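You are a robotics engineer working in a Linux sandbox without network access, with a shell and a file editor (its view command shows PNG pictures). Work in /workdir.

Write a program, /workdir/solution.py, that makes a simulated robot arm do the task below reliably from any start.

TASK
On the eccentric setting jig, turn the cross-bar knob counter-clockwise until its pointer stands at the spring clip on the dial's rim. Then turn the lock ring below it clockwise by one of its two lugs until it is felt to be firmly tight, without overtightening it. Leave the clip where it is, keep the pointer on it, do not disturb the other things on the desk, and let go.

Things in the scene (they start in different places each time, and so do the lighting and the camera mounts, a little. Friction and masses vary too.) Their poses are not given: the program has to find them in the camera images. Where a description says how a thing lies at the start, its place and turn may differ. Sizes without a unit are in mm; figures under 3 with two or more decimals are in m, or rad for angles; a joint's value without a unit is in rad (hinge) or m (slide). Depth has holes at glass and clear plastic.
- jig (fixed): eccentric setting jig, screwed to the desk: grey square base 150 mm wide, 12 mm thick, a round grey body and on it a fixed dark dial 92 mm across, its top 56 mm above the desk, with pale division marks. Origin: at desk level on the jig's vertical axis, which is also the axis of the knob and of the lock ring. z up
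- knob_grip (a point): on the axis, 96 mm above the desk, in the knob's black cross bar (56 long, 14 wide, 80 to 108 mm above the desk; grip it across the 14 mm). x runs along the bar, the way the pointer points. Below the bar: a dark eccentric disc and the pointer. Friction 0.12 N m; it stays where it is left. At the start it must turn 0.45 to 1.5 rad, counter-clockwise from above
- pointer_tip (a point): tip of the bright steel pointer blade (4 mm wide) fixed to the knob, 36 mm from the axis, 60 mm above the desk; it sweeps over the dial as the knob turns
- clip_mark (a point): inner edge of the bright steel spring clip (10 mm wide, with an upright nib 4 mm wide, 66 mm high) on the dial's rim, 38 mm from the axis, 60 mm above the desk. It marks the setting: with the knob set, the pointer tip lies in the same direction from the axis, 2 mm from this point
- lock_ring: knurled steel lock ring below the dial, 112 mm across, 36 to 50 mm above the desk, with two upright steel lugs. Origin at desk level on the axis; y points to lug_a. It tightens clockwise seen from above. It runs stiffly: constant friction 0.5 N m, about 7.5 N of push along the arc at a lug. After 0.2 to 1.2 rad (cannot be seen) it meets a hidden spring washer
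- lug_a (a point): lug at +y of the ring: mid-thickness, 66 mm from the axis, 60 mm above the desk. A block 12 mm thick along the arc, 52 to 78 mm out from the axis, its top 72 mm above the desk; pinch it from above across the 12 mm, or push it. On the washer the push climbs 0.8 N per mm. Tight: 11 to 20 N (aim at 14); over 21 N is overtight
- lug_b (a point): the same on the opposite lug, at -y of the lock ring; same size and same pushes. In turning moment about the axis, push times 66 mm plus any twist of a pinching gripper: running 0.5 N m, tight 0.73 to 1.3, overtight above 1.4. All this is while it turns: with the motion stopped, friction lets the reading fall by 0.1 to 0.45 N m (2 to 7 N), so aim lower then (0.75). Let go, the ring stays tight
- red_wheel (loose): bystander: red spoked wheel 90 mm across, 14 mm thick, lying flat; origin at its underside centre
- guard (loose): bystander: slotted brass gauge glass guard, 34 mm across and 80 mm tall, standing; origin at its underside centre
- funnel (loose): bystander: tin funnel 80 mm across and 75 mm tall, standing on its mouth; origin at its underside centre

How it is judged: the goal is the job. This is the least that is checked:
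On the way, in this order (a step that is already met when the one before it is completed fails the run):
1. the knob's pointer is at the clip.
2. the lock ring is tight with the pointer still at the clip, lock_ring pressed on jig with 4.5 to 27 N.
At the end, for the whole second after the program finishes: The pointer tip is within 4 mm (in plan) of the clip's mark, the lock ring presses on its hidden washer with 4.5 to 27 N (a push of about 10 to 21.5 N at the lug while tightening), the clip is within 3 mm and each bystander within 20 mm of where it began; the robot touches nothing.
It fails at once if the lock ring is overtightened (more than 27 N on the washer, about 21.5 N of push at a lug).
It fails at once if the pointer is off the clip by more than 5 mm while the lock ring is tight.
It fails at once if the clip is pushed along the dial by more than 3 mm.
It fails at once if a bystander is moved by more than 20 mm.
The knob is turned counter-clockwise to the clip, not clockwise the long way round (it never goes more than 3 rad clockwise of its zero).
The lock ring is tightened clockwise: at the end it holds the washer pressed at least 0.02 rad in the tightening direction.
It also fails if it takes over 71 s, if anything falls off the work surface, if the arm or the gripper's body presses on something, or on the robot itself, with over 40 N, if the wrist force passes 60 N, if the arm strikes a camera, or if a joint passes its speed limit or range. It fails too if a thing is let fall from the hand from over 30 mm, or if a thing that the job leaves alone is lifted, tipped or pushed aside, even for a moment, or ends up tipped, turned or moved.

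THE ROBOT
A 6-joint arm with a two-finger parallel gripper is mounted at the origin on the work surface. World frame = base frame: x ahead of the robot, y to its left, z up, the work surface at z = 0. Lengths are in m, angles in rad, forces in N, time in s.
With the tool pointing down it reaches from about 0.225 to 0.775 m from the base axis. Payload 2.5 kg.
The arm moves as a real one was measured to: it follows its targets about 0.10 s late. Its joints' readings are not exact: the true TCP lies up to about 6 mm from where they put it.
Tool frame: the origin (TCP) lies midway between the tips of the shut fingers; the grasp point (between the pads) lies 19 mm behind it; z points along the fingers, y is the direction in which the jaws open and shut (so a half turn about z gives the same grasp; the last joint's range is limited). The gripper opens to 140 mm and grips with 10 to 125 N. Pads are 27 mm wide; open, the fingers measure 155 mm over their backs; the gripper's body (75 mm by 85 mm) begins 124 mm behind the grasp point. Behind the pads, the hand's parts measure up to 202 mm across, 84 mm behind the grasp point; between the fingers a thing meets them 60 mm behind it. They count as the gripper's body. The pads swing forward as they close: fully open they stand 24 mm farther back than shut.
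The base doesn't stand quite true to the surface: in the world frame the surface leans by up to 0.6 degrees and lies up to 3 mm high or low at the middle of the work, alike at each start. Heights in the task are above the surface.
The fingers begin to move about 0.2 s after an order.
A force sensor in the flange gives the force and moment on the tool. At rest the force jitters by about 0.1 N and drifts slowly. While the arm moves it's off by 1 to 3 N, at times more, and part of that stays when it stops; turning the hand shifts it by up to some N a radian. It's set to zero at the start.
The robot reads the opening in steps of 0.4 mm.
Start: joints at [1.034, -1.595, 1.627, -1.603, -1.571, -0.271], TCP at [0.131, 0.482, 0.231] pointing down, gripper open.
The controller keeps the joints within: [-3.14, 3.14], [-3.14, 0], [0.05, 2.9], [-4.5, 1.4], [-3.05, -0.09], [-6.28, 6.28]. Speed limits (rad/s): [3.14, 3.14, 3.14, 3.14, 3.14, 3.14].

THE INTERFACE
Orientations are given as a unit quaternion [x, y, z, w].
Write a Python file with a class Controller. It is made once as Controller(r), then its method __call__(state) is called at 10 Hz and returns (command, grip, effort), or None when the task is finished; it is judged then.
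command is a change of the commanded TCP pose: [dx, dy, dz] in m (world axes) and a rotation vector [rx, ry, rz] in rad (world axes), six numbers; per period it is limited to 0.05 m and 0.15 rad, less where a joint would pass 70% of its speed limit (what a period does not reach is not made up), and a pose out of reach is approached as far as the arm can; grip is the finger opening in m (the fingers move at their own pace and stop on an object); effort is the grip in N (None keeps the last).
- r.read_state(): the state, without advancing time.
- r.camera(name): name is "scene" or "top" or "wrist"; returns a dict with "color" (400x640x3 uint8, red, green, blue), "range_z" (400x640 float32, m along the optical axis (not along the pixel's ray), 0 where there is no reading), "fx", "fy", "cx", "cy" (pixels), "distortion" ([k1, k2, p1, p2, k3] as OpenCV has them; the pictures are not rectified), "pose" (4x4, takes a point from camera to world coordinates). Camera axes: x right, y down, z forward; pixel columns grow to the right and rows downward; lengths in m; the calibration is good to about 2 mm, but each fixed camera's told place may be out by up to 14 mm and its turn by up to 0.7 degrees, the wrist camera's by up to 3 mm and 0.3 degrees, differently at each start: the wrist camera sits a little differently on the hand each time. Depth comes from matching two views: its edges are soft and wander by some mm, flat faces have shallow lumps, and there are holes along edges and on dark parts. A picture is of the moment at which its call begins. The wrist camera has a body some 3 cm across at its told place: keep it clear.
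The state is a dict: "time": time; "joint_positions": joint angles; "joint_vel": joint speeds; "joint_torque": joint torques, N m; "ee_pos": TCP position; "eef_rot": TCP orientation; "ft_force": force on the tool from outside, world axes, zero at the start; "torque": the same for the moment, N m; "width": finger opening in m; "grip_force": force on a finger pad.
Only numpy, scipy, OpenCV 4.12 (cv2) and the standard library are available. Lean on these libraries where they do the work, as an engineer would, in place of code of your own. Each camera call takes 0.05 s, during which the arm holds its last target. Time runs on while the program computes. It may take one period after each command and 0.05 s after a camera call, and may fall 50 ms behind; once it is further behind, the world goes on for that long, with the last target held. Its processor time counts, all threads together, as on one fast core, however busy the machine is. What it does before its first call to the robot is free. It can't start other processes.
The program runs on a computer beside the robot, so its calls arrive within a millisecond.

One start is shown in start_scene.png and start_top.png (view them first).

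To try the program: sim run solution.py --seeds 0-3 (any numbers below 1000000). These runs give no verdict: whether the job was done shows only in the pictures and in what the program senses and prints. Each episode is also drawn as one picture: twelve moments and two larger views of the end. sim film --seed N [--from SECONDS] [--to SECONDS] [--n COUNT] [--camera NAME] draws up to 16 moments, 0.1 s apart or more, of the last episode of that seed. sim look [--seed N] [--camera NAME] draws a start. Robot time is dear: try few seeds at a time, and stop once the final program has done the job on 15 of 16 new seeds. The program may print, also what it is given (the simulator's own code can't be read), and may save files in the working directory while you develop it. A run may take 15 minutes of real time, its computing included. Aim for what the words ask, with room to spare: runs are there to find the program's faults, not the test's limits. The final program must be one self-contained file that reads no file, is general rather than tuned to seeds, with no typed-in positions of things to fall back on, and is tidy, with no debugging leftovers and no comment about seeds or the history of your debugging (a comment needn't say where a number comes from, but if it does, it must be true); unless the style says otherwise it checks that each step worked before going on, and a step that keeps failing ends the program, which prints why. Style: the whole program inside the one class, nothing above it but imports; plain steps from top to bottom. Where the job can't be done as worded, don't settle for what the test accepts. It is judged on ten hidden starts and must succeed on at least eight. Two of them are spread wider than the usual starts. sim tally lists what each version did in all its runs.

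View /workdir/start_scene.png

View /workdir/start_top.png

```bash
cd /workdir; ls -la; sim --help; sim run --help; sim look --help; sim film --help; python3 -V; nproc
```

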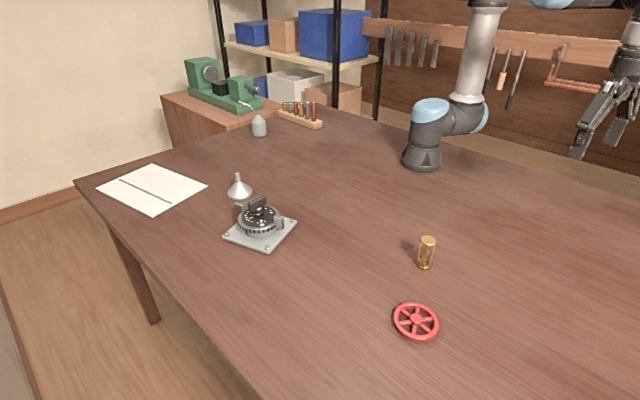

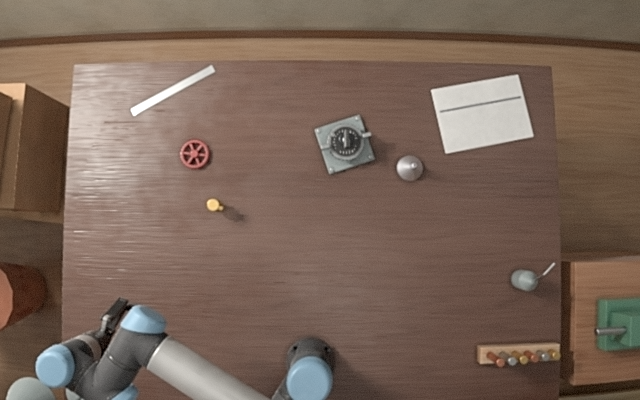

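```text
total 680
drwxr-xr-x  3 agent agent   4096 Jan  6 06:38 .
drwxr-xr-x 23 root  root    4096 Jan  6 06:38 ..
drwxr-xr-x  2 agent agent   4096 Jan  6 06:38 pics
-rw-r--r--  1 agent agent 338756 Jan  1  1970 start_scene.png
-rw-r--r--  1 agent agent 342945 Jan  1  1970 start_top.png
usage: sim [-h] {run,look,film,tally} ...

positional arguments:
  {run,look,film,tally}

options:
  -h, --help            show this help message and exit
usage: sim run [-h] [--seeds SEEDS] [--film] program

positional arguments:
  program

options:
  -h, --help     show this help message and exit
  --seeds SEEDS
  --film
usage: sim look [-h] [--seed SEED] [--camera CAMERA]

options:
  -h, --help       show this help message and exit
  --seed SEED
  --camera CAMERA
usage: sim film [-h] [--seed SEED] [--from START] [--to STOP] [--n N]
                [--camera CAMERA]

options:
  -h, --help       show this help message and exit
  --seed SEED
  --from START
  --to STOP
  --n N
  --camera CAMERA
Python 3.13.15
4
```

```bash
cd /workdir; sim look --seed 1 --camera wrist; sim look --seed 1 --camera top; sim look --seed 2 --camera top; sim look --seed 3 --camera top;  ls pics; python3 -c "import cv2,scipy,numpy;print(cv2.__version__,scipy.__version__,numpy.__version__)"; python3 -c "import matplotlib"
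```

```bash
cd /workdir; mkdir -p data; cat > p0.py <<'E'
import numpy as np, pickle, time
class Controller:
    def __init__(s,r): s.r=r
    def __call__(s,st):
        d={n:s.r.camera(n) for n in ("scene","top","wrist")}
        d['state']=st
        print(st)
        for n in ("scene","top","wrist"):
            print(n,{k:v for k,v in d[n].items() if k not in('color','range_z')})
        pickle.dump(d,open('/workdir/data/start_%d.pkl'%time.time_ns(),'wb'))
        return None
E
sim run p0.py --seeds 0-1; ls data pics
```

```text
picture: /workdir/pics/look_1.png
picture: /workdir/pics/look_2.png
picture: /workdir/pics/look_3.png
picture: /workdir/pics/look_4.png
look_1.png
look_2.png
look_3.png
look_4.png
4.12.0 1.16.1 2.3.5
Traceback (most recent call last):
  File "<string>", line 1, in <module>
    import matplotlib
ModuleNotFoundError: No module named 'matplotlib'
```

```text
seed 0: ran (1.45 s)
  peaks (forces smoothed over 0.04 s; joint_speed as a share of its limit): {'wrist_N': 0.02, 'joint_speed': 0.0}
  printed:
    {'time': 0.0, 'joint_positions': array([ 1.033692, -1.5945  ,  1.627212, -1.6035  , -1.5708  , -0.27132 ]), 'joint_vel': array([ 1.28184421e-03, -7.72499234e-04, -2.63324678e-03, -3.83260210e-04,
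           -2.09949347e-03, -7.84174883e-05]), 'joint_torque': array([ 1.37664787e-01, -2.28806402e+01, -2.37001056e+01, -2.67022808e+00,
           -1.82121118e-02,  1.29940151e-02]), 'ee_pos': array([0.13133833, 0.48244645, 0.23119296]), 'eef_rot': array([ 7.94564703e-01,  6.07179489e-01, -3.18130990e-06,  3.25365250e-06]), 'ft_force': array([0., 0., 0.]), 'torque': array([-6.57360591e-05, -9.24927352e-04,  5.59498174e-04]), 'grip_force': 0.0, 'width': 0.13986}
    scene {'fx': 344.99946826346974, 'fy': 344.99946826346974, 'cx': 322.8445650645117, 'cy': 199.54956670993386, 'distortion': array([0.00718408, 0.        , 0.        , 0.        , 0.        ]), 'pose': array([[-0.68656278,  0.40510652, -0.60375514,  1.08557152],
           [ 0.72681107,  0.40458219, -0.55503055,  0.52968578],
           [ 0.01942208, -0.81987924, -0.57220697,  0.62379015],
           [ 0.        ,  0.        ,  0.        ,  1.        ]])}
    top {'fx': 484.59249477550435, 'fy': 484.59249477550435, 'cx': 309.49471368545795, 'cy': 190.99621993181043, 'distortion': array([-0.14025749,  0.        ,  0.        ,  0.        ,  0.        ]), 'pose': array([[-0.01302336, -0.99596262,  0.08881916,  0.40779431],
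           [-0.99987244,  0.01379274,  0.00805399, -0.02352344],
           [-0.00924653, -0.08870294, -0.99601521,  1.48641199],
           [ 0.        ,  0.        ,  0.        ,  1.        ]])}
    wrist {'fx': 288.6819193680163, 'fy': 288.6819193680163, 'cx': 323.26914707552055, 'cy': 197.94285920021628, 'distortion': array([-0.01081281,  0.        ,  0.        ,  0.        ,  0.        ]), 'pose': array([[ 9.65209041e-01, -2.53010807e-01, -6.60078686e-02,
             1.31809130e-01],
           [-2.61479407e-01, -9.34105803e-01, -2.43053222e-01,
             5.70084905e-01],
           [-1.63241246e-04,  2.51856866e-01, -9.67764482e-01,
             4.54847996e-01],
           [ 0.00000000e+00,  0.00000000e+00,  0.00000000e+00,
             1.00000000e+00]])}
seed 1: ran (1.45 s)
  peaks (forces smoothed over 0.04 s; joint_speed as a share of its limit): {'wrist_N': 0.02, 'joint_speed': 0.0}
  printed:
    {'time': 0.0, 'joint_positions': array([ 1.033704, -1.5945  ,  1.6272  , -1.603512, -1.5708  , -0.271296]), 'joint_vel': array([-0.00052822,  0.00050347, -0.00224719,  0.00059719,  0.00293736,
            0.00220547]), 'joint_torque': array([ 1.44688351e-01, -2.29231116e+01, -2.36840754e+01, -2.66541814e+00,
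            1.75784105e-02,  3.01998276e-02]), 'ee_pos': array([0.13133684, 0.48245525, 0.23120006]), 'eef_rot': array([ 7.94568346e-01,  6.07174722e-01,  7.95735716e-06, -1.21074999e-06]), 'ft_force': array([0., 0., 0.]), 'torque': array([0.01072043, 0.00714654, 0.00403958]), 'grip_force': 0.0, 'width': 0.13986}
    scene {'fx': 344.99946826346974, 'fy': 344.99946826346974, 'cx': 322.8445650645117, 'cy': 199.54956670993386, 'distortion': array([0.00718408, 0.        , 0.        , 0.        , 0.        ]), 'pose': array([[-0.66663217,  0.40984301, -0.6225996 ,  1.09197031],
           [ 0.74525781,  0.38201849, -0.54649123,  0.51106628],
           [ 0.01386895, -0.82830585, -0.56010452,  0.57758674],
           [ 0.        ,  0.        ,  0.        ,  1.        ]])}
    top {'fx': 484.59249477550435, 'fy': 484.59249477550435, 'cx': 309.49471368545795, 'cy': 190.99621993181043, 'distortion': array([-0.14025749,  0.        ,  0.        ,  0.        ,  0.        ]), 'pose': array([[-0.01979722, -0.99506835,  0.09719594,  0.38034794],
           [-0.99962902,  0.02151883,  0.01669647, -0.01007715],
           [-0.01870567, -0.09682934, -0.99512521,  1.50116765],
           [ 0.        ,  0.        ,  0.        ,  1.        ]])}
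    wrist {'fx': 288.6819193680163, 'fy': 288.6819193680163, 'cx': 323.26914707552055, 'cy': 197.94285920021628, 'distortion': array([-0.01081281,  0.        ,  0.        ,  0.        ,  0.        ]), 'pose': array([[ 9.65209041e-01, -2.53010807e-01, -6.60078686e-02,
             1.31808519e-01],
           [-2.61479407e-01, -9.34105803e-01, -2.43053222e-01,
             5.70085142e-01],
           [-1.63241246e-04,  2.51856866e-01, -9.67764482e-01,
             4.54848417e-01],
           [ 0.00000000e+00,  0.00000000e+00,  0.00000000e+00,
             1.00000000e+00]])}
2 run
data:
start_1799217568539490887.pkl
start_1799217569894926532.pkl

pics:
look_1.png
look_2.png
look_3.png
look_4.png
```

```bash
cd /workdir; python3 -c "
import cv2,numpy as np
a=[cv2.imread(f'pics/look_{i}.png') for i in (1,2,3,4)]
print([x.shape for x in a])
cv2.imwrite('m.png',np.vstack([np.hstack(a[:2]),np.hstack(a[2:])]))
import pickle,glob
o=[]
for f in sorted(glob.glob('data/start*')):
    d=pickle.load(open(f,'rb'))
    row=[]
    for n in ('top','scene'):
        c=d[n]; v,u=np.mgrid[:400,:640]
        K=np.array([[c['fx'],0,c['cx']],[0,c['fy'],c['cy']],[0,0,1]])
        xy=cv2.undistortPoints(np.stack([u,v],-1).reshape(-1,1,2).astype('f4'),K,c['distortion']).reshape(400,640,2)
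        P=np.dstack([xy,np.ones((400,640))])*c['range_z'][...,None]@c['pose'][:3,:3].T+c['pose'][:3,3]
        im=cv2.applyColorMap(np.clip((P[...,2]+.03)/.15*255,0,255).astype('u1'),cv2.COLORMAP_TURBO); im[c['range_z']==0]=0
        row.append(im)
    o.append(np.hstack(row))
cv2.imwrite('m2.png',np.vstack(o))
"
```

View /workdir/m.png

View /workdir/m2.png

```text
[(400, 640, 3), (400, 640, 3), (400, 640, 3), (400, 640, 3)]
```

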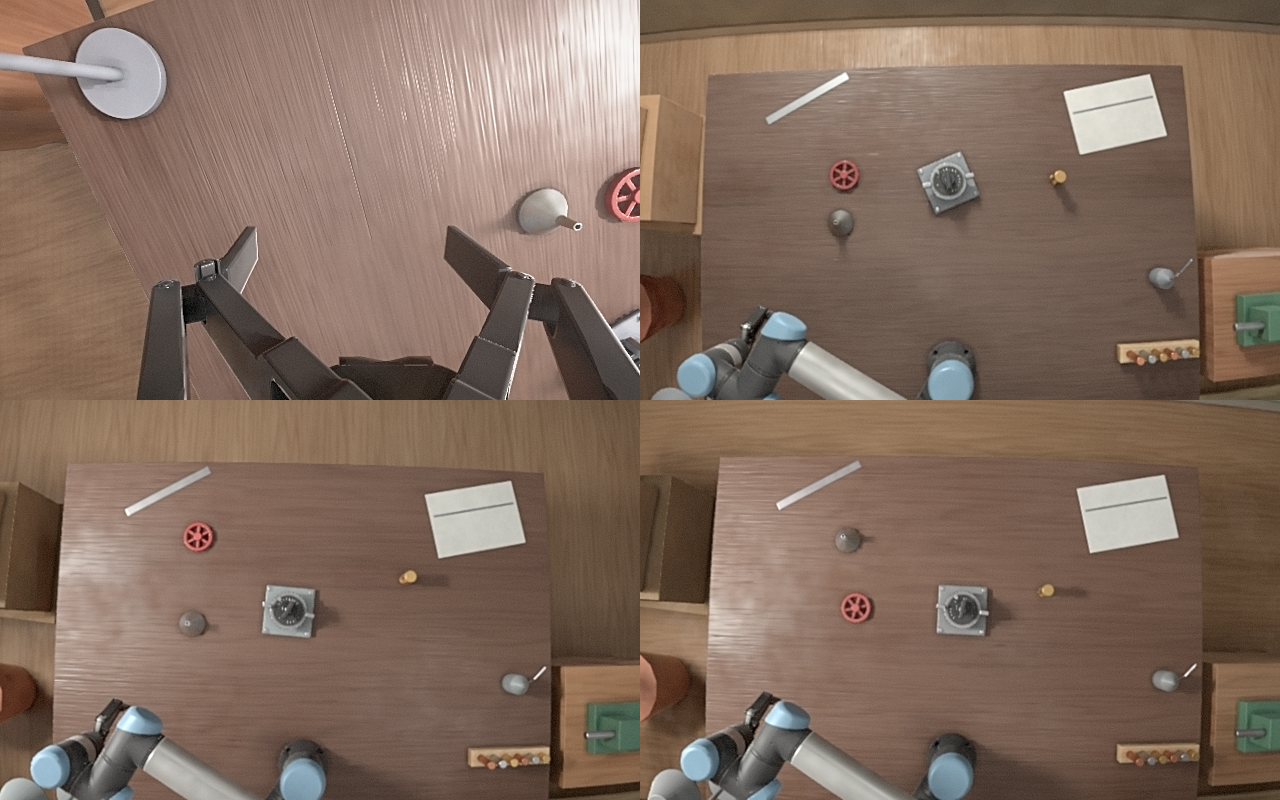

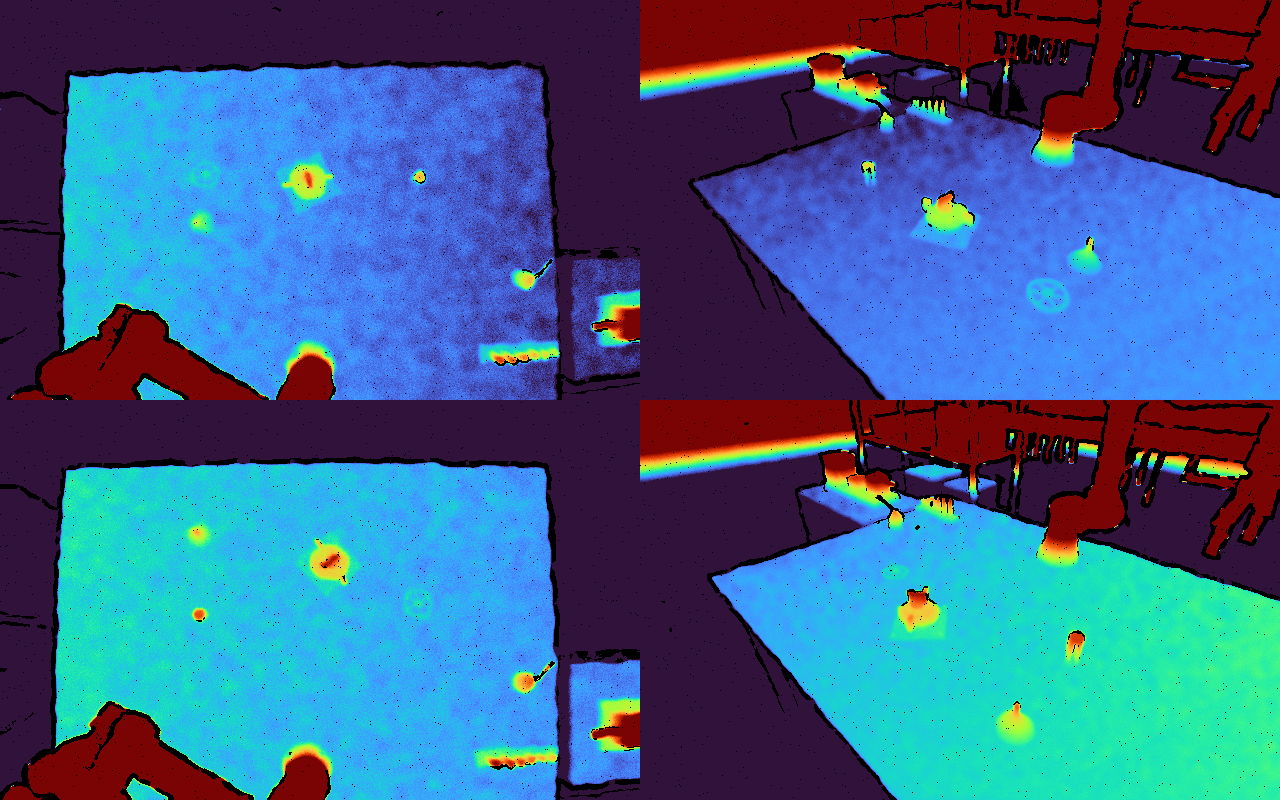

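```bash
cd /workdir; cat > p1.py <<'E'
import numpy as np, pickle, time, cv2
from scipy.spatial.transform import Rotation as Rot
class Controller:
    def __init__(s,r):
        s.r=r; s.g=s.run(); s.grip=0.14; s.log=[]
    def __call__(s,st):
        s.st=st; s.log.append(st)
        return next(s.g,None)
    def cloud(s,c,step=2):
        v,u=np.mgrid[:400:step,:640:step]
        K=np.array([[c['fx'],0,c['cx']],[0,c['fy'],c['cy']],[0,0,1]])
        xy=cv2.undistortPoints(np.stack([u,v],-1).reshape(-1,1,2).astype('f4'),K,c['distortion']).reshape(-1,2)
        z=c['range_z'][::step,::step].ravel()
        P=np.c_[xy,np.ones(len(z))]*z[:,None]@c['pose'][:3,:3].T+c['pose'][:3,3]
        return P[z>0]
    def move(s,p,yaw,v=0.3,w=1.2):
        p=np.array(p); p0=s.p.copy(); y0=s.yaw
        n=int(np.ceil(max(np.linalg.norm(p-p0)/v,abs(yaw-y0)/w,0.2)*15.7))
        for i in range(1,n+1):
            f=(1-np.cos(np.pi*i/n))/2
            q=p0+f*(p-p0); y=y0+f*(yaw-y0)
            c=np.r_[q-s.p,0,0,y-s.yaw]; s.p=q; s.yaw=y
            yield c,s.grip,None
        for i in range(4): yield np.zeros(6),s.grip,None
    def run(s):
        s.p=s.st['ee_pos'].copy(); R=Rot.from_quat(s.st['eef_rot']).as_matrix(); s.yaw=np.arctan2(R[1,0],R[0,0])
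        top=s.r.camera('top'); P=s.cloud(top,1)
        P=P[(np.hypot(P[:,0],P[:,1])<.85)&(P[:,0]>.15)&(abs(P[:,2])<.16)]
        A=np.c_[P[:,:2],np.ones(len(P))]; k=abs(P[:,2])<.05
        for t in (.015,.008,.005):
            co=np.linalg.lstsq(A[k][::10],P[k,2][::10],rcond=None)[0]; h=P[:,2]-A@co; k=abs(h)<t
        Q=P[(h>.04)&(h<.12)]
        from scipy.spatial import cKDTree
        T=cKDTree(Q[:,:2]); n=T.query_ball_point(Q[:,:2],.055,return_length=True)
        c=Q[T.query_ball_point(Q[n.argmax(),:2],.06),:2].mean(0); print(c,n.max())
        out=[]
        for yaw,z,off in ((1.57,.17,0),(0,.17,0),(-1.57,.17,0),(-1.57,.125,0),(-1.57,.125,.085),(0,.125,.085)):
            yield from s.move(np.r_[c-off*np.array([np.cos(yaw),np.sin(yaw)]),z],yaw)
            d=s.r.camera('wrist'); d['st']=s.st; out.append(d)
            print(s.st['time'],s.st['ee_pos']-s.p,s.st['ft_force'],s.st['torque'])
        pickle.dump(dict(top=top,c=c,views=out,log=s.log),open('/workdir/data/look_%d.pkl'%time.time_ns(),'wb'))
E
sim run p1.py --seeds 0-2; python3 -c "
import cv2,numpy as np,pickle,glob
d=pickle.load(open(sorted(glob.glob('data/look*'))[0],'rb'))
a=[v['color'][...,::-1] for v in d['views']]
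cv2.imwrite('m.png',np.vstack([np.hstack(a[:2]),np.hstack(a[2:4]),np.hstack(a[4:])]))
"
```

View /workdir/m.png

```text
seed 0: ran (15.26 s, 0.11 s of it while the program computed)
  peaks (forces smoothed over 0.04 s; joint_speed as a share of its limit): {'wrist_N': 1.75, 'joint_speed': 0.41}
  printed:
    [ 0.61893121 -0.07089233] 973
    4.4583 [4.91580457e-06 1.22367879e-05 2.57118977e-06] [-2.55721232  0.66994852 -0.23747837] [ 0.04489856  0.08784712 -0.01324764]
    7.0083 [9.33650458e-07 1.36044064e-05 8.67193546e-06] [ 6.47412264 -7.09509615 -0.04584957] [-0.21045112 -0.22770048 -0.0716142 ]
    9.5583 [-9.62648181e-06  5.14899073e-06 -5.68319530e-06] [ -1.09149615 -16.29027996   0.23812856] [-0.54621877  0.02705021 -0.16161072]
    10.4083 [2.21514533e-06 5.44496086e-06 5.65357610e-06] [ -0.88623701 -16.81774856   0.42473013] [-0.54946001  0.01440145 -0.15201942]
    11.3583 [-5.03866507e-06  2.41647921e-05  7.61344410e-06] [ -1.38981197 -17.36007419  -0.37780788] [-0.56628384  0.06308218 -0.1643538 ]
    13.9083 [6.15344959e-08 7.69570715e-06 8.81509268e-06] [ 7.31429594 -7.4615686   0.03754695] [-0.23588085 -0.24226264 -0.09055295]
seed 1: ran (14.55 s)
  peaks (forces smoothed over 0.04 s; joint_speed as a share of its limit): {'wrist_N': 1.73, 'joint_speed': 0.41}
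  printed:
    [0.55058955 0.02019913] 930
    3.75 [ 1.87225021e-06 -3.00808782e-06 -3.27798376e-06] [1.13613723 1.87611996 0.0021524 ] [ 0.02781671  0.01080338 -0.00695691]
    6.3 [-3.34506364e-06  4.36007574e-07  1.93497586e-06] [-7.38520696  0.56145476  0.01866564] [ 0.027532    0.03195339 -0.03193105]
    8.85 [3.22162979e-06 3.26139056e-06 1.23860966e-05] [-8.32996034  8.74337226 -0.01816093] [ 0.06642924  0.03296528 -0.18084343]
    9.7 [ 3.58952252e-06  3.18336000e-06 -4.90333683e-06] [-7.91653166  8.18866968  0.48860408] [ 0.05650493  0.0448909  -0.16234085]
    10.65 [-4.22699623e-07  3.23496518e-06 -1.77421451e-07] [-7.76849938  7.94441974  0.27609336] [ 0.06633931  0.04282265 -0.15753531]
    13.2 [-3.46343531e-06  1.92622646e-06 -4.20490538e-06] [-6.42327702  0.2923749   0.03546529] [ 0.02716404  0.03459747 -0.01376207]
seed 2: ran (14.31 s, 0.06 s of it while the program computed)
  peaks (forces smoothed over 0.04 s; joint_speed as a share of its limit): {'wrist_N': 1.71, 'joint_speed': 0.42}
  printed:
    [0.48164569 0.05303588] 952
    3.5083 [ 1.19912792e-05 -1.26592529e-05  5.81679437e-06] [0.23349012 0.60085513 0.34432781] [ 0.02161201 -0.00262543  0.01146265]
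    6.0583 [ 8.94293636e-06 -2.27691271e-06  3.64882488e-06] [-2.54653663 -1.26186806  0.41372376] [ 0.02016552 -0.01318879 -0.03465109]
    8.6083 [-1.41743422e-06  1.08473423e-05  2.21678326e-06] [-4.10105909  1.3430411  -0.19028226] [ 0.01161075 -0.03466743 -0.02660005]
    9.4583 [9.53031465e-06 1.31495978e-05 4.17552936e-06] [-3.93517814  1.13744203  0.54244467] [ 0.00745742 -0.03721452 -0.01015388]
    10.4083 [-1.96738587e-06  1.70741432e-05 -5.80641970e-06] [-3.77298442  0.73695669 -0.08697441] [ 0.01863668 -0.02991089  0.00417201]
    12.9583 [4.68550175e-06 7.54897054e-06 3.36366855e-06] [-1.75039598 -1.10558017  0.06685866] [ 0.01862153 -0.01868552 -0.03835015]
seed 0 drawn, picture: /workdir/pics/film_5_0.png
seed 1 drawn, picture: /workdir/pics/film_5_1.png
seed 2 drawn, picture: /workdir/pics/film_5_2.png
3 run
```

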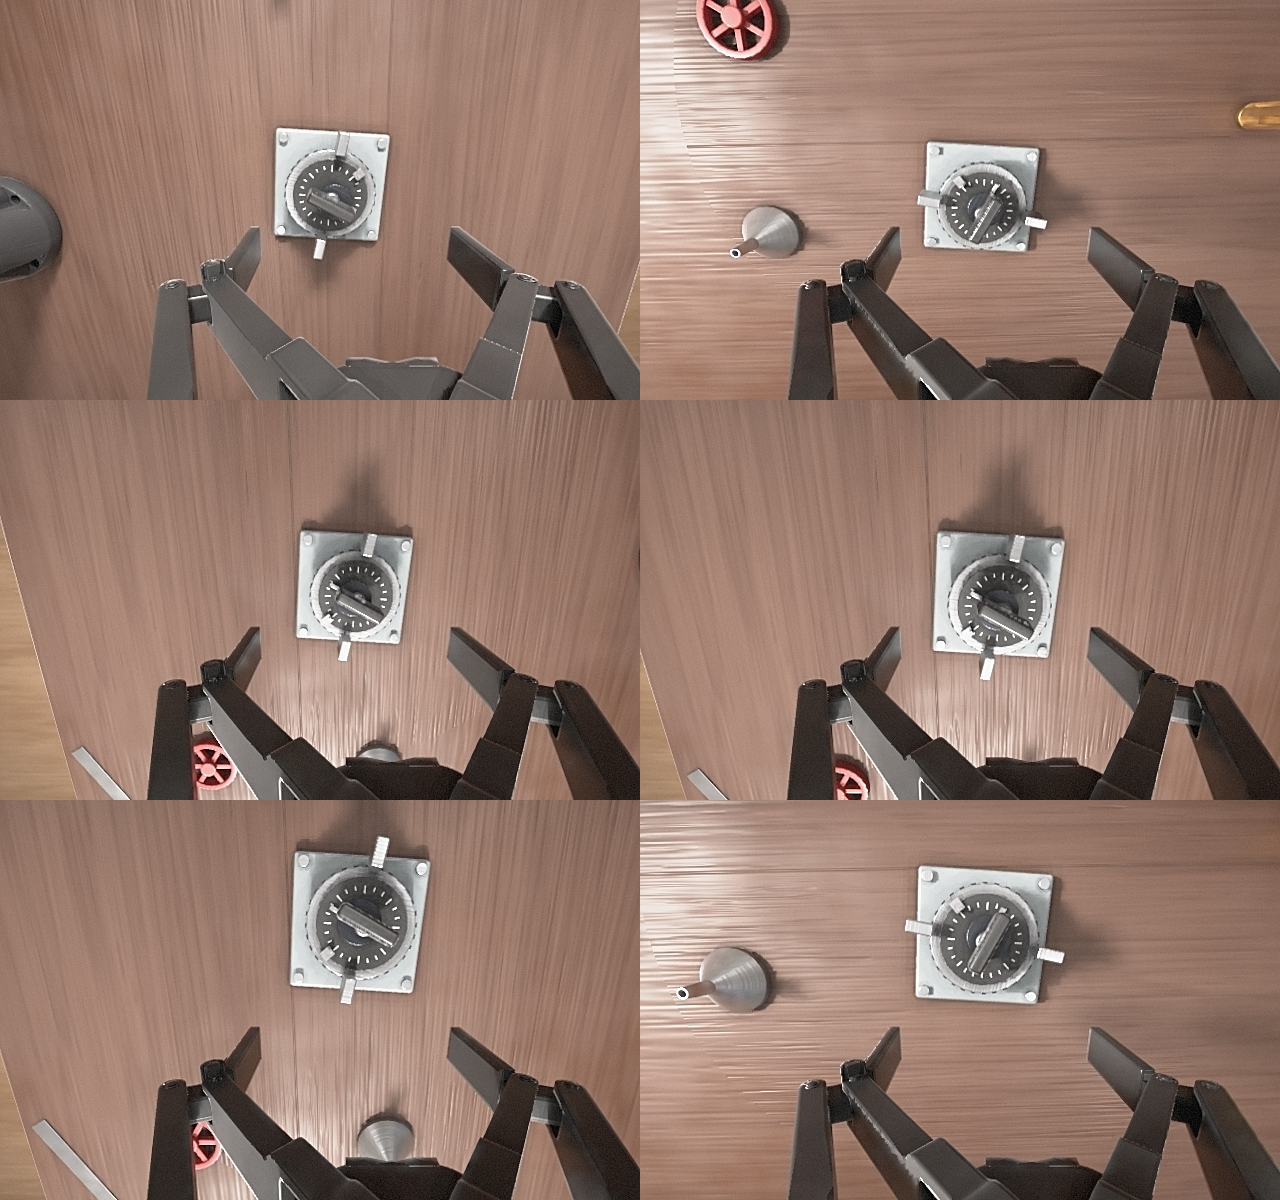

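```bash
cd /workdir; cat > viz.py <<'E'
import cv2,numpy as np,pickle,glob
def K(c): return np.array([[c['fx'],0,c['cx']],[0,c['fy'],c['cy']],[0,0,1]])
def cloud(c):
    v,u=np.mgrid[:400,:640]
    xy=cv2.undistortPoints(np.stack([u,v],-1).reshape(-1,1,2).astype('f4'),K(c),c['distortion']).reshape(400,640,2)
    return np.dstack([xy,np.ones((400,640))])*c['range_z'][...,None]@c['pose'][:3,:3].T+c['pose'][:3,3]
def rect(c,ctr,z,img,half=.09,n=450,interp=cv2.INTER_CUBIC):
    g=np.linspace(-half,half,n); X,Y=np.meshgrid(g,-g)
    P=np.stack([X+ctr[0],Y+ctr[1],X*0+z],-1).reshape(-1,3)
    Q=(P-c['pose'][:3,3])@c['pose'][:3,:3]
    uv=cv2.projectPoints(Q,np.zeros(3),np.zeros(3),K(c),c['distortion'])[0].reshape(n,n,2).astype('f4')
    return cv2.remap(img,uv[...,0],uv[...,1],interp)
if __name__=='__main__':
    rows=[]
    for f in sorted(glob.glob('data/look*')):
        d=pickle.load(open(f,'rb')); row=[]
        for i in (3,4,5):
            c=d['views'][i]
            row.append(rect(c,d['c'],.058,c['color'][...,::-1].copy()))
        P=cloud(c); im=cv2.applyColorMap(np.clip((P[...,2]+.01)/.13*255,0,255).astype('u1'),cv2.COLORMAP_TURBO); im[c['range_z']==0]=0
        row.append(rect(c,d['c'],.058,im,interp=cv2.INTER_NEAREST))
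        rows.append(np.hstack(row))
    cv2.imwrite('m.png',np.vstack(rows))
E
python3 viz.py
```

View /workdir/m.png

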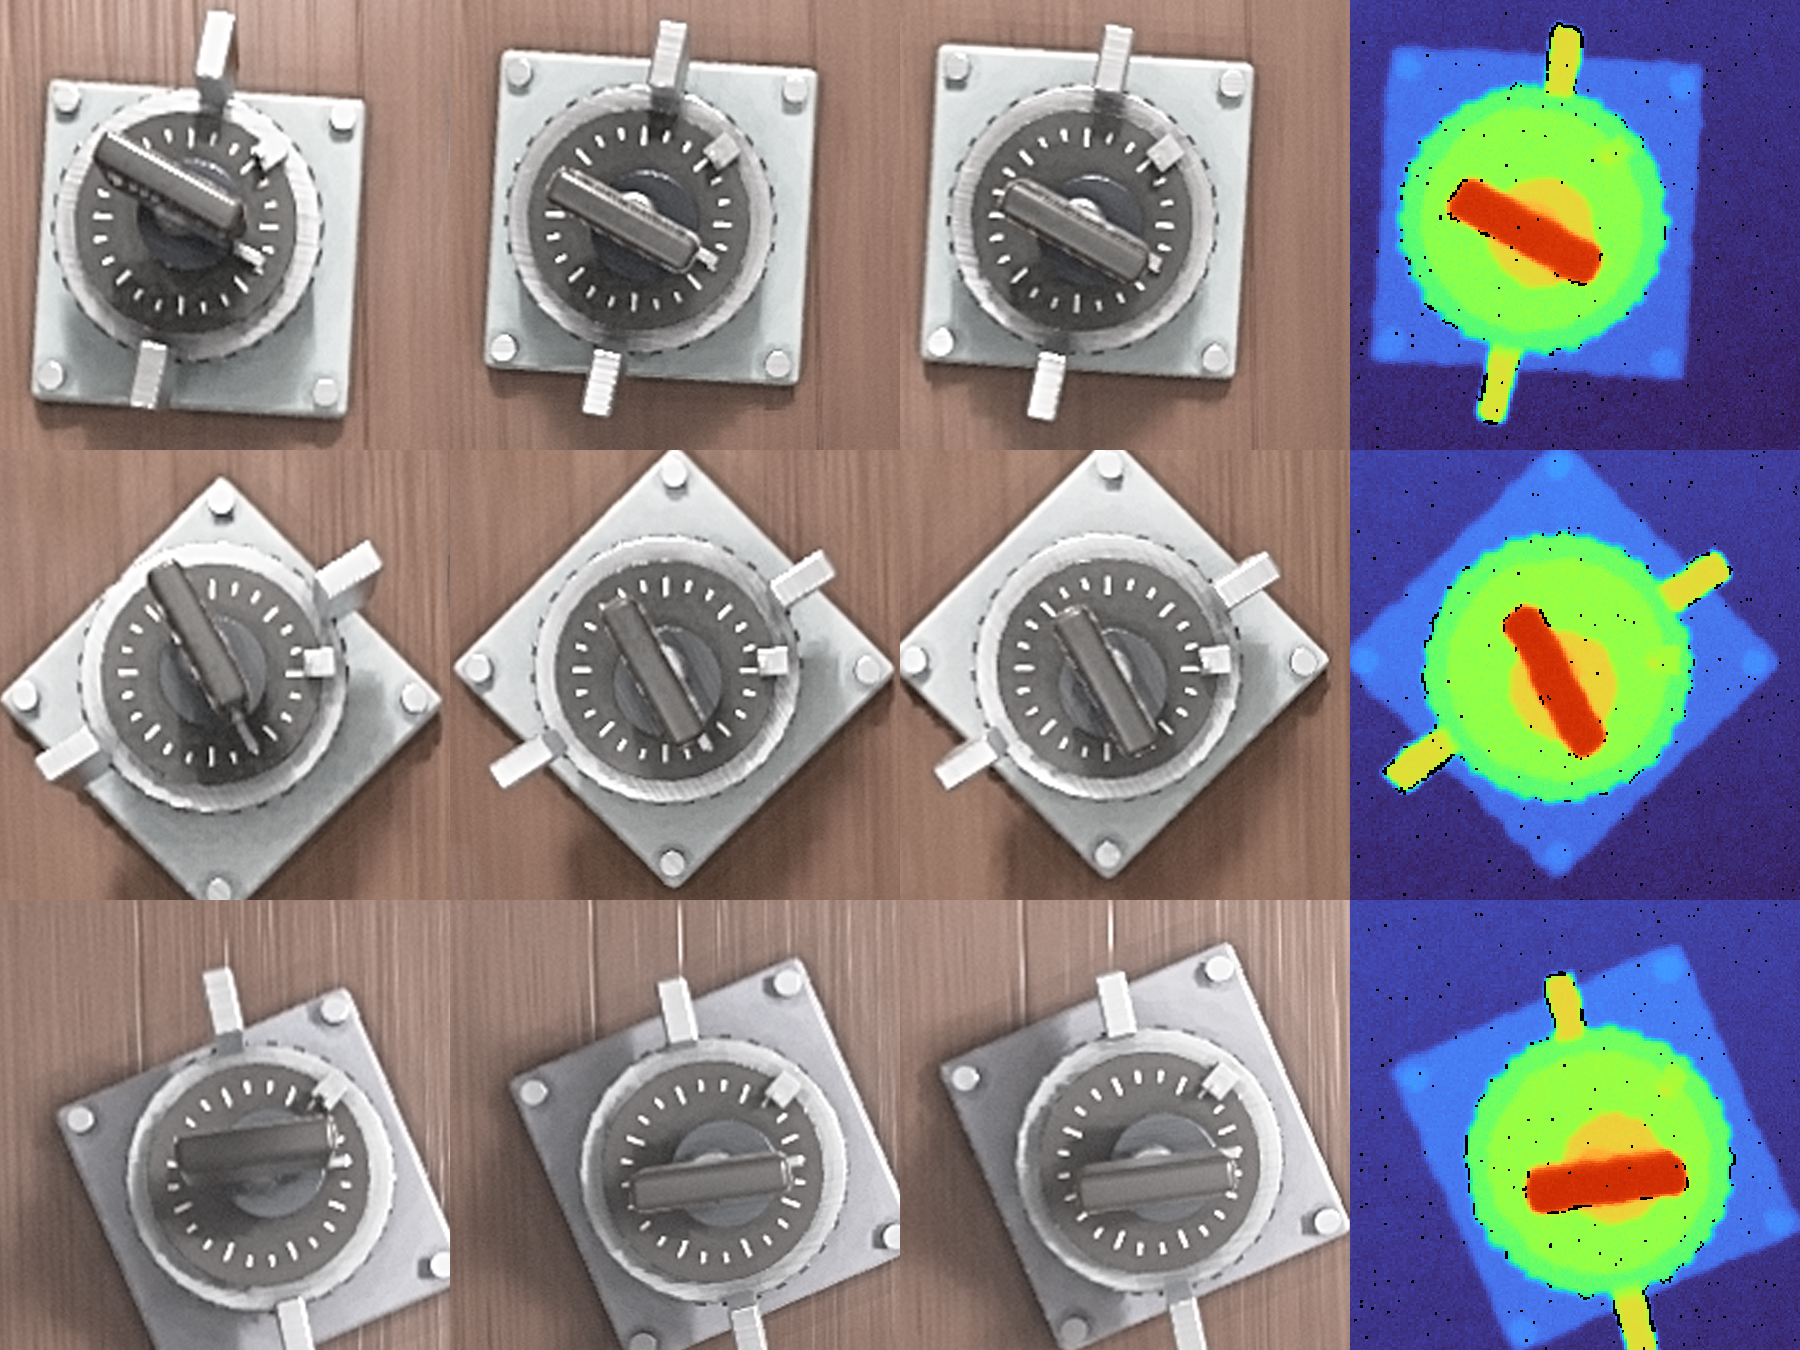

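```bash
cd /workdir; cat > solution.py <<'E'
import cv2
import numpy as np
from scipy.ndimage import gaussian_filter1d, uniform_filter1d
from scipy.optimize import least_squares
from scipy.spatial import cKDTree
from scipy.spatial.transform import Rotation


class Controller:
    """Sets the jig's knob to the clip, then tightens the lock ring by feel.

    Places and forces in plan are complex numbers, x + iy. The tool points down
    throughout, and its yaw is the direction of its x axis.
    """

    class Failed(Exception):
        """A step did not work; the message says why."""

    PERIOD = 0.1

    # The jig: heights above the desk and radii from its axis, m.
    DIAL_TOP, POINTER_TOP, BAR_TOP, LUG_TOP = 0.056, 0.060, 0.108, 0.072
    DIAL_RADIUS = 0.046
    BAR_WIDTH, LUG_WIDTH = 0.014, 0.012

    # Where the fingertips go, m.
    CLEAR_HEIGHT = 0.135
    KNOB_HEIGHT = 0.087
    LUG_HEIGHT = 0.056
    LUG_RADIUS = 0.068          # a little outside the lug's middle, clear of the clip
    APPROACH_OPENING = 0.036
    LOOK_OPENING = 0.120

    POINTER_TOLERANCE = 0.035   # rad, 1.3 mm at the pointer's tip

    # Moments about the jig's axis while the ring turns, N m.
    TIGHT_RISE = 0.44           # over the running friction: 7.5 N to about 14 N at a lug
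    MOMENT_LIMIT = 1.20

    def __init__(self, r):
        self.r = r
        self.steps = self.run()
        self.opening, self.effort = self.LOOK_OPENING, 30.0
        self.free_readings = []

    def __call__(self, state):
        self.state = state
        return next(self.steps, None)

    # ------------------------------------------------------------------ the job

    def run(self):
        x, y, self.z = self.state["ee_pos"]
        self.xy = complex(x, y)
        self.yaw = self.measured_yaw()
        self.axis = None
        try:
            yield from self.find_jig()
            yield from self.survey_jig()
            yield from self.set_knob()
            yield from self.tighten_ring()
            yield from self.check_result()
        except self.Failed as reason:
            print(f"Stopped: {reason}")
            yield from self.let_go()

    def find_jig(self):
        """Find the jig roughly, from a fixed camera."""
        for name in ("top", "scene", "top"):
            xy, z = self.cloud(self.r.camera(name), stride=2)
            near = (abs(xy) > 0.18) & (abs(xy) < 0.90) & (abs(z) < 0.16)
            xy, z = xy[near], z[near]
            height = z - self.desk_plane(xy, z)(xy)
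            # The jig covers far more area at the dial's height than anything else does.
            raised = (height > 0.040) & (height < 0.120)
            xy, height = xy[raised], height[raised]
            cells = np.unique(np.round(xy / 0.008)) * 0.008
            while len(cells) > 60:
                plan = np.c_[cells.real, cells.imag]
                counts = cKDTree(plan).query_ball_point(plan, 0.056, return_length=True)
                if counts.max() < 60:
                    break
                spot = cells[counts.argmax()]
                heights = height[abs(xy - spot) < 0.056]
                if np.median(heights) < 0.078 and np.percentile(heights, 98) > 0.085:
                    self.axis = cells[abs(cells - spot) < 0.062].mean()
                    return
                cells = cells[abs(cells - spot) > 0.056]
            yield from self.wait(0.2)
        raise self.Failed("the jig is not in the fixed cameras' view")

    def survey_jig(self):
        """Measure the jig from two views half a turn apart, so mounting errors cancel."""
        camera = self.r.camera("wrist")["pose"]
        self.camera_offset = (complex(*camera[:2, 3]) - self.xy) * np.exp(-1j * self.yaw)
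        self.desk = 0.0
        yaw = np.angle(self.axis) + np.pi / 2
        first = yield from self.look(self.axis, yaw, self.CLEAR_HEIGHT + 0.01)
        self.axis, self.desk = first["axis"], first["desk"]
        second = yield from self.look(self.axis, yaw - np.pi, self.CLEAR_HEIGHT)
        if (abs(first["axis"] - second["axis"]) > 0.016
                or abs(self.wrap(first["clip"] - second["clip"])) > 0.08):
            raise self.Failed("the two views of the jig disagree")
        self.axis = (first["axis"] + second["axis"]) / 2
        self.desk = (first["desk"] + second["desk"]) / 2
        self.clip = self.mean_angle([first["clip"], second["clip"]])
        self.lug = self.mean_angle([first["lug"], second["lug"]], fold=2)
        self.obstacles = np.r_[first["obstacles"], second["obstacles"]]
        # Of the bar's two ends, the pointer's is the one just clockwise of the clip.
        bar = self.mean_angle([first["bar"], second["bar"]], fold=2)
        self.knob_turn = (self.clip - bar) % np.pi
        if not 0.2 < self.knob_turn < 2.2:
            raise self.Failed(f"the knob seems {self.knob_turn:.2f} rad from the clip")
        print(f"Jig at ({self.axis.real:.3f}, {self.axis.imag:.3f}), "
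              f"knob to turn {self.knob_turn:.2f} rad")

    def set_knob(self):
        """Turn the bar until the camera sees the pointer at the clip."""
        self.clip = self.nearest_yaw(self.clip, self.yaw + self.knob_turn)
        start, goal = self.clip - self.knob_turn, self.clip
        for _ in range(3):
            yield from self.pinch(self.axis, start, self.KNOB_HEIGHT, self.BAR_WIDTH)
            for share in self.ramp(abs(goal - start) / 0.5):
                force, _ = self.load()
                if abs(force) > 30:
                    raise self.Failed("the knob resists")
                yield self.command(self.xy + self.give(force), self.z,
                                   start + share * (goal - start))
            yield from self.wait(0.3)
            yield from self.let_go()
            error = yield from self.pointer_error()
            print(f"Pointer {error:+.3f} rad from the clip")
            if abs(error) < self.POINTER_TOLERANCE:
                return
            start, goal = self.clip + error, goal - np.clip(error, -0.08, 0.08)
        raise self.Failed("the pointer will not settle at the clip")

    def tighten_ring(self):
        """Carry a lug clockwise until the moment has climbed on the washer."""
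        angle = max((self.lug, self.lug + np.pi), key=self.lug_merit)
        yaw = self.nearest_yaw(angle, self.yaw, fold=2)
        yield from self.pinch(self.axis + self.LUG_RADIUS * np.exp(1j * angle), yaw,
                              self.LUG_HEIGHT, self.LUG_WIDTH)
        turned, turns, moments = 0.0, [], []
        while True:
            force, twist = self.load()
            arm = self.xy - self.axis
            turns.append(turned)
            moments.append(twist + (np.conj(arm) * force).imag)
            moment = np.mean(moments[-3:])
            running = self.running_moment(np.array(turns), np.array(moments))
            if moment > running + self.TIGHT_RISE or moment > self.MOMENT_LIMIT:
                break
            if turned > 1.6 or abs(force) > 35 or self.state["width"] < self.LUG_WIDTH / 2:
                raise self.Failed(f"no washer felt after {turned:.2f} rad")
            step = self.PERIOD * (0.05 if moment > running + 0.15 else 0.10)
            outward = arm / abs(arm)
            arm += outward * self.give((force / outward).real)
            turned += step
            yield self.command(self.axis + arm * np.exp(-1j * step), self.z, self.yaw - step)
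        if turned < 0.15:
            raise self.Failed("the ring is jammed")
        print(f"Ring turned {turned:.2f} rad: {running:.2f} N m running, {moment:.2f} N m tight")
        self.lug = angle - turned
        yield from self.wait(0.3)
        yield from self.let_go()

    def check_result(self):
        error = yield from self.pointer_error()
        if abs(error) > 2 * self.POINTER_TOLERANCE:
            raise self.Failed(f"the pointer has moved to {error:+.3f} rad from the clip")
        print(f"Done: ring tight, pointer {error:+.3f} rad from the clip")

    # ------------------------------------------------------------- hand and arm

    def pinch(self, xy, yaw, height, width):
        """Come down over a part and grip it, centring the hand on it by feel."""
        self.opening = self.APPROACH_OPENING
        yield from self.move(xy, self.desk + self.CLEAR_HEIGHT, yaw)
        for _ in range(20):
            if self.state["width"] < self.APPROACH_OPENING + 0.004:
                break
            yield from self.wait(self.PERIOD)
        yield from self.wait(0.2)
        top, bottom, unloaded = self.z, self.desk + height, self.state["ft_force"][2]
        for share in self.ramp((top - bottom) / 0.04):
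            if self.state["ft_force"][2] - unloaded > 8:
                raise self.Failed("the fingers met something on the way down")
            yield self.command(xy, top + share * (bottom - top), yaw)
        yield from self.wait(0.3)
        self.zero_sensor()
        self.opening = 0.0
        across = 1j * np.exp(1j * yaw)
        for _ in range(14):
            force, _ = self.load()
            yield self.command(self.xy + across * self.give((force / across).real), self.z, yaw)
        if abs(self.state["width"] - width) > 0.005:
            raise self.Failed(f"the fingers closed to {self.state['width']:.4f} m, not {width} m")

    def let_go(self):
        self.opening = max(self.opening, self.APPROACH_OPENING)
        for _ in range(15):
            if self.state["width"] > self.APPROACH_OPENING - 0.006:
                break
            yield from self.wait(self.PERIOD)
        if self.z < self.desk + self.CLEAR_HEIGHT:
            yield from self.move(self.xy, self.desk + self.CLEAR_HEIGHT, self.yaw, speed=0.1)

    def move(self, xy, z, yaw, speed=0.2):
        xy0, z0, yaw0 = self.xy, self.z, self.yaw
        distance = np.hypot(abs(xy - xy0), z - z0)
        for share in self.ramp(max(distance / speed, abs(yaw - yaw0) / 1.0)):
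            yield self.command(xy0 + share * (xy - xy0), z0 + share * (z - z0),
                               yaw0 + share * (yaw - yaw0))

    def wait(self, seconds):
        for _ in range(round(seconds / self.PERIOD)):
            yield self.command(self.xy, self.z, self.yaw)

    def ramp(self, seconds):
        """Shares of a smooth move, one for each period."""
        count = max(3, int(np.ceil(seconds / self.PERIOD)))
        return (1 - np.cos(np.pi * np.arange(1, count + 1) / count)) / 2

    def command(self, xy, z, yaw):
        shift = xy - self.xy
        change = np.array([shift.real, shift.imag, z - self.z, 0.0, 0.0, yaw - self.yaw])
        self.xy, self.z, self.yaw = xy, z, yaw
        return change, self.opening, self.effort

    def measured_yaw(self):
        x_axis = Rotation.from_quat(self.state["eef_rot"]).apply([1.0, 0.0, 0.0])
        return np.arctan2(x_axis[1], x_axis[0])

    def nearest_yaw(self, angle, near, fold=1):
        """The yaw equal to angle (up to 1/fold of a turn) that is nearest to near."""
        return near + self.wrap(fold * (angle - near)) / fold

    def lug_merit(self, angle):
        """Prefer the lug whose arc is clear of other things, then the one easier to reach."""
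        arc = self.axis + self.LUG_RADIUS * np.exp(1j * (angle - np.linspace(-0.3, 1.7, 12)))
        clearance = abs(arc[:, None] - self.obstacles).min(initial=0.07)
        return 10 * clearance - abs(abs(arc) - 0.5).max()

    # ------------------------------------------------------------- force sensing

    def note_free_reading(self):
        self.free_readings.append((np.exp(1j * self.measured_yaw()),
                                   complex(*self.state["ft_force"][:2])))

    def zero_sensor(self):
        """Zero with the hand free, and fit the part of the offset that turns with the hand."""
        self.note_free_reading()
        headings, forces = np.array(self.free_readings).T
        self.turning_offset = np.linalg.lstsq(
            np.c_[headings, np.ones(len(headings))], forces, rcond=None)[0][0]
        self.fixed_offset = forces[-1] - self.turning_offset * headings[-1]
        self.twist_offset = self.state["torque"][2]

    def load(self):
        """The force in plan and the moment about the tool's axis."""
        offset = self.fixed_offset + self.turning_offset * np.exp(1j * self.measured_yaw())
        return (complex(*self.state["ft_force"][:2]) - offset,
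                self.state["torque"][2] - self.twist_offset)

    @staticmethod
    def give(force):
        """How far the hand yields in one period to a force of over 1.5 N."""
        size = abs(force)
        return force / max(size, 1e-9) * np.clip(2e-5 * (size - 1.5), 0.0, 3e-4)

    @staticmethod
    def running_moment(turns, moments):
        """The ring's friction, from the stretch after the start and before any recent climb."""
        steady = (turns > 0.08) & (turns < max(0.20, turns[-1] - 0.16))
        if steady.sum() < 5:
            return 0.5
        return np.clip(np.median(moments[steady][-20:]), 0.30, 0.75)

    # -------------------------------------------------------------------- vision

    def look(self, camera_xy, yaw, height):
        """Bring the wrist camera over a place and measure the jig from there."""
        self.opening = self.LOOK_OPENING
        yield from self.move(camera_xy - self.camera_offset * np.exp(1j * yaw),
                             self.desk + height, yaw)
        for _ in range(3):
            yield from self.wait(0.4)
            self.note_free_reading()
            view = self.measure_jig(self.r.camera("wrist"))
            if view:
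                return view
        raise self.Failed("the wrist camera cannot make out the jig")

    def pointer_error(self):
        """Pointer angle less clip angle, seen from the clip's side, where the bar hides neither."""
        view = yield from self.look(self.axis + 0.06 * np.exp(1j * self.clip),
                                    self.nearest_yaw(self.clip, self.yaw, fold=2), self.CLEAR_HEIGHT)
        return self.wrap(view["pointer"] - view["clip"])

    def measure_jig(self, shot):
        """The jig's axis and the directions of its parts, or None if they are not all seen."""
        xy, z = self.cloud(shot, stride=2)
        near = abs(xy - self.axis) < 0.22
        xy, z = xy[near], z[near]
        outside = abs(xy - self.axis) > 0.12
        plane = self.desk_plane(xy[outside], z[outside])
        height = z - plane(xy)

        on_bar = (abs(height - self.BAR_TOP) < 0.006) & (abs(xy - self.axis) < 0.06)
        if on_bar.sum() < 60:
            return None
        middle = np.median(xy[on_bar].real) + 1j * np.median(xy[on_bar].imag)
        bar = xy[on_bar & (abs(xy - middle) < 0.035)]
        bar_angle = np.angle(((bar - bar.mean()) ** 2).sum()) / 2
        desk = plane(middle)

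        grey = cv2.cvtColor(shot["color"], cv2.COLOR_RGB2GRAY).astype(np.float32)
        axis = self.dial_centre(shot, grey, bar.mean(), desk + self.DIAL_TOP)
        if axis is None:
            return None

        radius = abs(xy - axis)
        on_lugs = (abs(height - self.LUG_TOP) < 0.005) & (radius > 0.056) & (radius < 0.078)
        if on_lugs.sum() < 15:
            return None
        lug = self.mean_angle(np.angle(xy[on_lugs] - axis), fold=2)

        level = desk + self.POINTER_TOP
        clip, contrast = self.bright_spoke(shot, grey, axis, level, (0.0405, 0.0445), 0.010)
        if contrast < 15:
            return None
        pointer, _ = self.bright_spoke(shot, grey, axis, level, (0.025, 0.030), 0.004,
                                       around=self.nearest_yaw(bar_angle, clip, fold=2))
        obstacles = xy[(radius > 0.095) & (height > 0.035) & (height < 0.10)]
        return dict(axis=axis, desk=desk, bar=bar_angle, lug=lug, clip=clip, pointer=pointer,
                    obstacles=obstacles)

    def dial_centre(self, shot, grey, centre, z):
        """Fit a circle to the edge between the dark dial and the steel ring around it."""
        spokes = np.exp(2j * np.pi * np.arange(120) / 120)
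        for reach in (0.005, 0.002):
            radii = self.DIAL_RADIUS + np.arange(-reach, reach, 0.0002)
            profile = self.sample(shot, grey, centre + spokes[:, None] * radii, z)
            edge = centre + spokes * radii[gaussian_filter1d(profile, 3, order=1).argmax(axis=1)]
            fit = least_squares(lambda p: 1000 * abs(edge - centre - (p[0] + 1j * p[1]) / 1000) - p[2],
                                [0.0, 0.0, 1000 * self.DIAL_RADIUS], loss="cauchy", f_scale=0.4)
            centre = centre + complex(*fit.x[:2]) / 1000
        return centre if np.mean(abs(fit.fun) < 0.8) > 0.5 else None

    def bright_spoke(self, shot, grey, axis, z, band, width, around=None):
        """Direction and contrast of a bright radial strip of a given width on the dark dial."""
        angles = np.linspace(-np.pi, np.pi, 1440, endpoint=False)
        points = axis + np.exp(1j * angles)[:, None] * np.linspace(*band, 7)
        brightness = self.sample(shot, grey, points, z).mean(axis=1)
        span = int(width / np.mean(band) / (angles[1] - angles[0])) | 1
        inside = uniform_filter1d(brightness, span, mode="wrap")
        contrast = inside - np.maximum(np.roll(inside, span), np.roll(inside, -span))
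        allowed = True if around is None else abs(self.wrap(angles - around)) < 0.15
        peak = np.where(allowed, contrast, -np.inf).argmax()
        # The strip's middle lies midway between its rising and its falling edge.
        slope = gaussian_filter1d(brightness, 3, order=1, mode="wrap")
        reach = np.arange(span)
        rise = reach[slope[(peak - reach) % len(angles)].argmax()]
        fall = reach[slope[(peak + reach) % len(angles)].argmin()]
        return angles[peak] + (fall - rise) / 2 * (angles[1] - angles[0]), contrast[peak]

    @staticmethod
    def sample(shot, image, xy, z):
        """The image's values at world points of height z."""
        world = np.stack([xy.real, xy.imag, np.full(xy.shape, z)], axis=-1)
        local = (world - shot["pose"][:3, 3]) @ shot["pose"][:3, :3]
        pixels = cv2.projectPoints(local.reshape(-1, 3), np.zeros(3), np.zeros(3),
                                   Controller.intrinsics(shot), shot["distortion"])[0]
        return cv2.remap(image, pixels.reshape(*xy.shape, 2).astype(np.float32), None, cv2.INTER_LINEAR)

    @staticmethod
    def cloud(shot, stride):
        """World points of a depth picture, as places in plan and their z."""
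        depth = shot["range_z"][::stride, ::stride]
        rows, columns = np.nonzero(depth)
        pixels = stride * np.c_[columns, rows].astype(np.float32)
        rays = cv2.undistortPoints(pixels[:, None], Controller.intrinsics(shot), shot["distortion"])
        local = np.c_[rays[:, 0], np.ones(len(rows))] * depth[rows, columns][:, None]
        world = local @ shot["pose"][:3, :3].T + shot["pose"][:3, 3]
        return world[:, 0] + 1j * world[:, 1], world[:, 2]

    @staticmethod
    def intrinsics(shot):
        return np.array([[shot["fx"], 0, shot["cx"]], [0, shot["fy"], shot["cy"]], [0, 0, 1]])

    @staticmethod
    def desk_plane(xy, z):
        """Fit the desk's surface; returns its z as a function of place."""
        terms, z = np.c_[xy.real, xy.imag, np.ones(len(z))][::5], z[::5]
        fit = np.zeros(3)
        for band in (0.04, 0.015, 0.008, 0.005):
            on_desk = abs(z - terms @ fit) < band
            fit = np.linalg.lstsq(terms[on_desk], z[on_desk], rcond=None)[0]
        return lambda place: fit[0] * place.real + fit[1] * place.imag + fit[2]

    @staticmethod
    def wrap(angle):
        return (angle + np.pi) % (2 * np.pi) - np.pi

    @staticmethod
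    def mean_angle(angles, fold=1):
        """Mean direction of something that looks the same fold times in a turn."""
        return np.angle(np.exp(1j * fold * np.asarray(angles)).sum()) / fold
E
cat > off.py <<'E'
import pickle,glob,numpy as np,time
from solution import Controller
for f in sorted(glob.glob('data/look*')):
    d=pickle.load(open(f,'rb'))
    class R:
        def camera(s,n): return d['top']
    c=Controller(R()); t=time.time(); list(c.find_jig()); print(c.axis,d['c'],time.time()-t)
    for v in d['views']:
        t=time.time(); m=c.measure_jig(v)
        if not m: print(None); continue
        xy,z=c.cloud(v,1); r=abs(xy-m['axis']); h=z-m['desk']
        print(np.round(m['axis']*1000,1),round(m['desk']*1000,1),{k:round(float(m[k]),3) for k in('bar','lug','clip','pointer')},len(m['obstacles']),round(time.time()-t,3),
          np.round(1000*np.array([np.median(h[(r<.02)&(h>.1)]),np.median(h[(r<.014)&(h<.09)]),np.median(h[(r>.033)&(r<.042)]),np.median(h[(r>.06)&(r<.075)&(h>.06)&(h<.1)])]),1))
E
python3 off.py
```

```text
(0.4820821917808219+0.052986301369863015j) [0.48164569 0.05303588] 0.06658363342285156
(467+51.2j) -4.5 {'bar': -0.496, 'lug': 1.369, 'clip': 0.689, 'pointer': -0.447} 18 0.198 [328.1  77.8 305.8  71.7]
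(464.1+52.5j) -4.5 {'bar': -0.505, 'lug': 1.366, 'clip': 0.687, 'pointer': -0.484} 11 0.195 [107.7  76.6 331.4  71.2]
(465.1+55.8j) -4.5 {'bar': -0.496, 'lug': 1.369, 'clip': 0.687, 'pointer': -0.48} 13 0.099 [328.   79.4 298.5  70.6]
(465.2+55.7j) -4.3 {'bar': -0.497, 'lug': 1.368, 'clip': 0.683, 'pointer': -0.484} 29 0.074 [282.4  78.  248.1  71.3]
(466.4+55.1j) -4.5 {'bar': -0.488, 'lug': 1.369, 'clip': 0.683, 'pointer': -0.484} 13 0.079 [107.7  75.9  56.1  71.3]
(464+54.2j) -4.8 {'bar': -0.503, 'lug': 1.369, 'clip': 0.687, 'pointer': -0.532} 17 0.076 [107.7  76.4  56.2  71.7]
(0.6231351351351351-0.07075675675675677j) [ 0.61893121 -0.07089233] 0.014301300048828125
(613.7-71.8j) -3.0 {'bar': -1.081, 'lug': 0.578, 'clip': 0.096, 'pointer': -1.23} 12 0.154 [325.2  76.5 317.   70.8]
(612.2-70.5j) -3.2 {'bar': -1.07, 'lug': 0.57, 'clip': 0.096, 'pointer': -1.067} 10 0.134 [324.7  76.8 324.4  71.4]
(613.6-69.2j) -3.2 {'bar': -1.086, 'lug': 0.585, 'clip': 0.096, 'pointer': -1.069} 13 0.077 [325.3  76.9 321.5  70.8]
(613.3-69.4j) -3.2 {'bar': -1.061, 'lug': 0.577, 'clip': 0.085, 'pointer': -1.065} 20 0.072 [279.8  76.2 274.1  71.1]
(614.8-69.2j) -3.6 {'bar': -1.057, 'lug': 0.572, 'clip': 0.085, 'pointer': -1.082} 8 0.076 [107.4  76.1  56.   71.6]
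(611.9-68.8j) -3.6 {'bar': -1.081, 'lug': 0.577, 'clip': 0.089, 'pointer': -1.298} 12 0.076 [107.5  75.9  56.1  71.5]
(0.5521632653061225+0.02127891156462585j) [0.55058955 0.02019913] 0.014214038848876953
(559.4-0.2j) -2.3 {'bar': 0.129, 'lug': -1.354, 'clip': 0.855, 'pointer': 0.155} 14 0.074 [106.7  77.  325.7  71. ]
(560.8+2.6j) -2.4 {'bar': 0.132, 'lug': -1.352, 'clip': 0.862, 'pointer': 0.124} 15 0.11 [326.9  77.2 294.   70.4]
(563.8+1.1j) -2.4 {'bar': 0.128, 'lug': -1.354, 'clip': 0.86, 'pointer': 0.07} 11 0.076 [327.7  77.2 310.6  70.8]
(561.8+0j) -2.4 {'bar': 0.129, 'lug': -1.347, 'clip': 0.831, 'pointer': 0.044} 28 0.072 [282.4  76.2 264.2  70.8]
(565.3+1.1j) -2.8 {'bar': 0.125, 'lug': -1.346, 'clip': 0.86, 'pointer': 0.092} 13 0.071 [107.4  75.9  56.   71. ]
(560.4+4.5j) -3.0 {'bar': 0.139, 'lug': -1.352, 'clip': 0.86, 'pointer': 0.177} 10 0.082 [107.3  75.8  56.   71.3]
```

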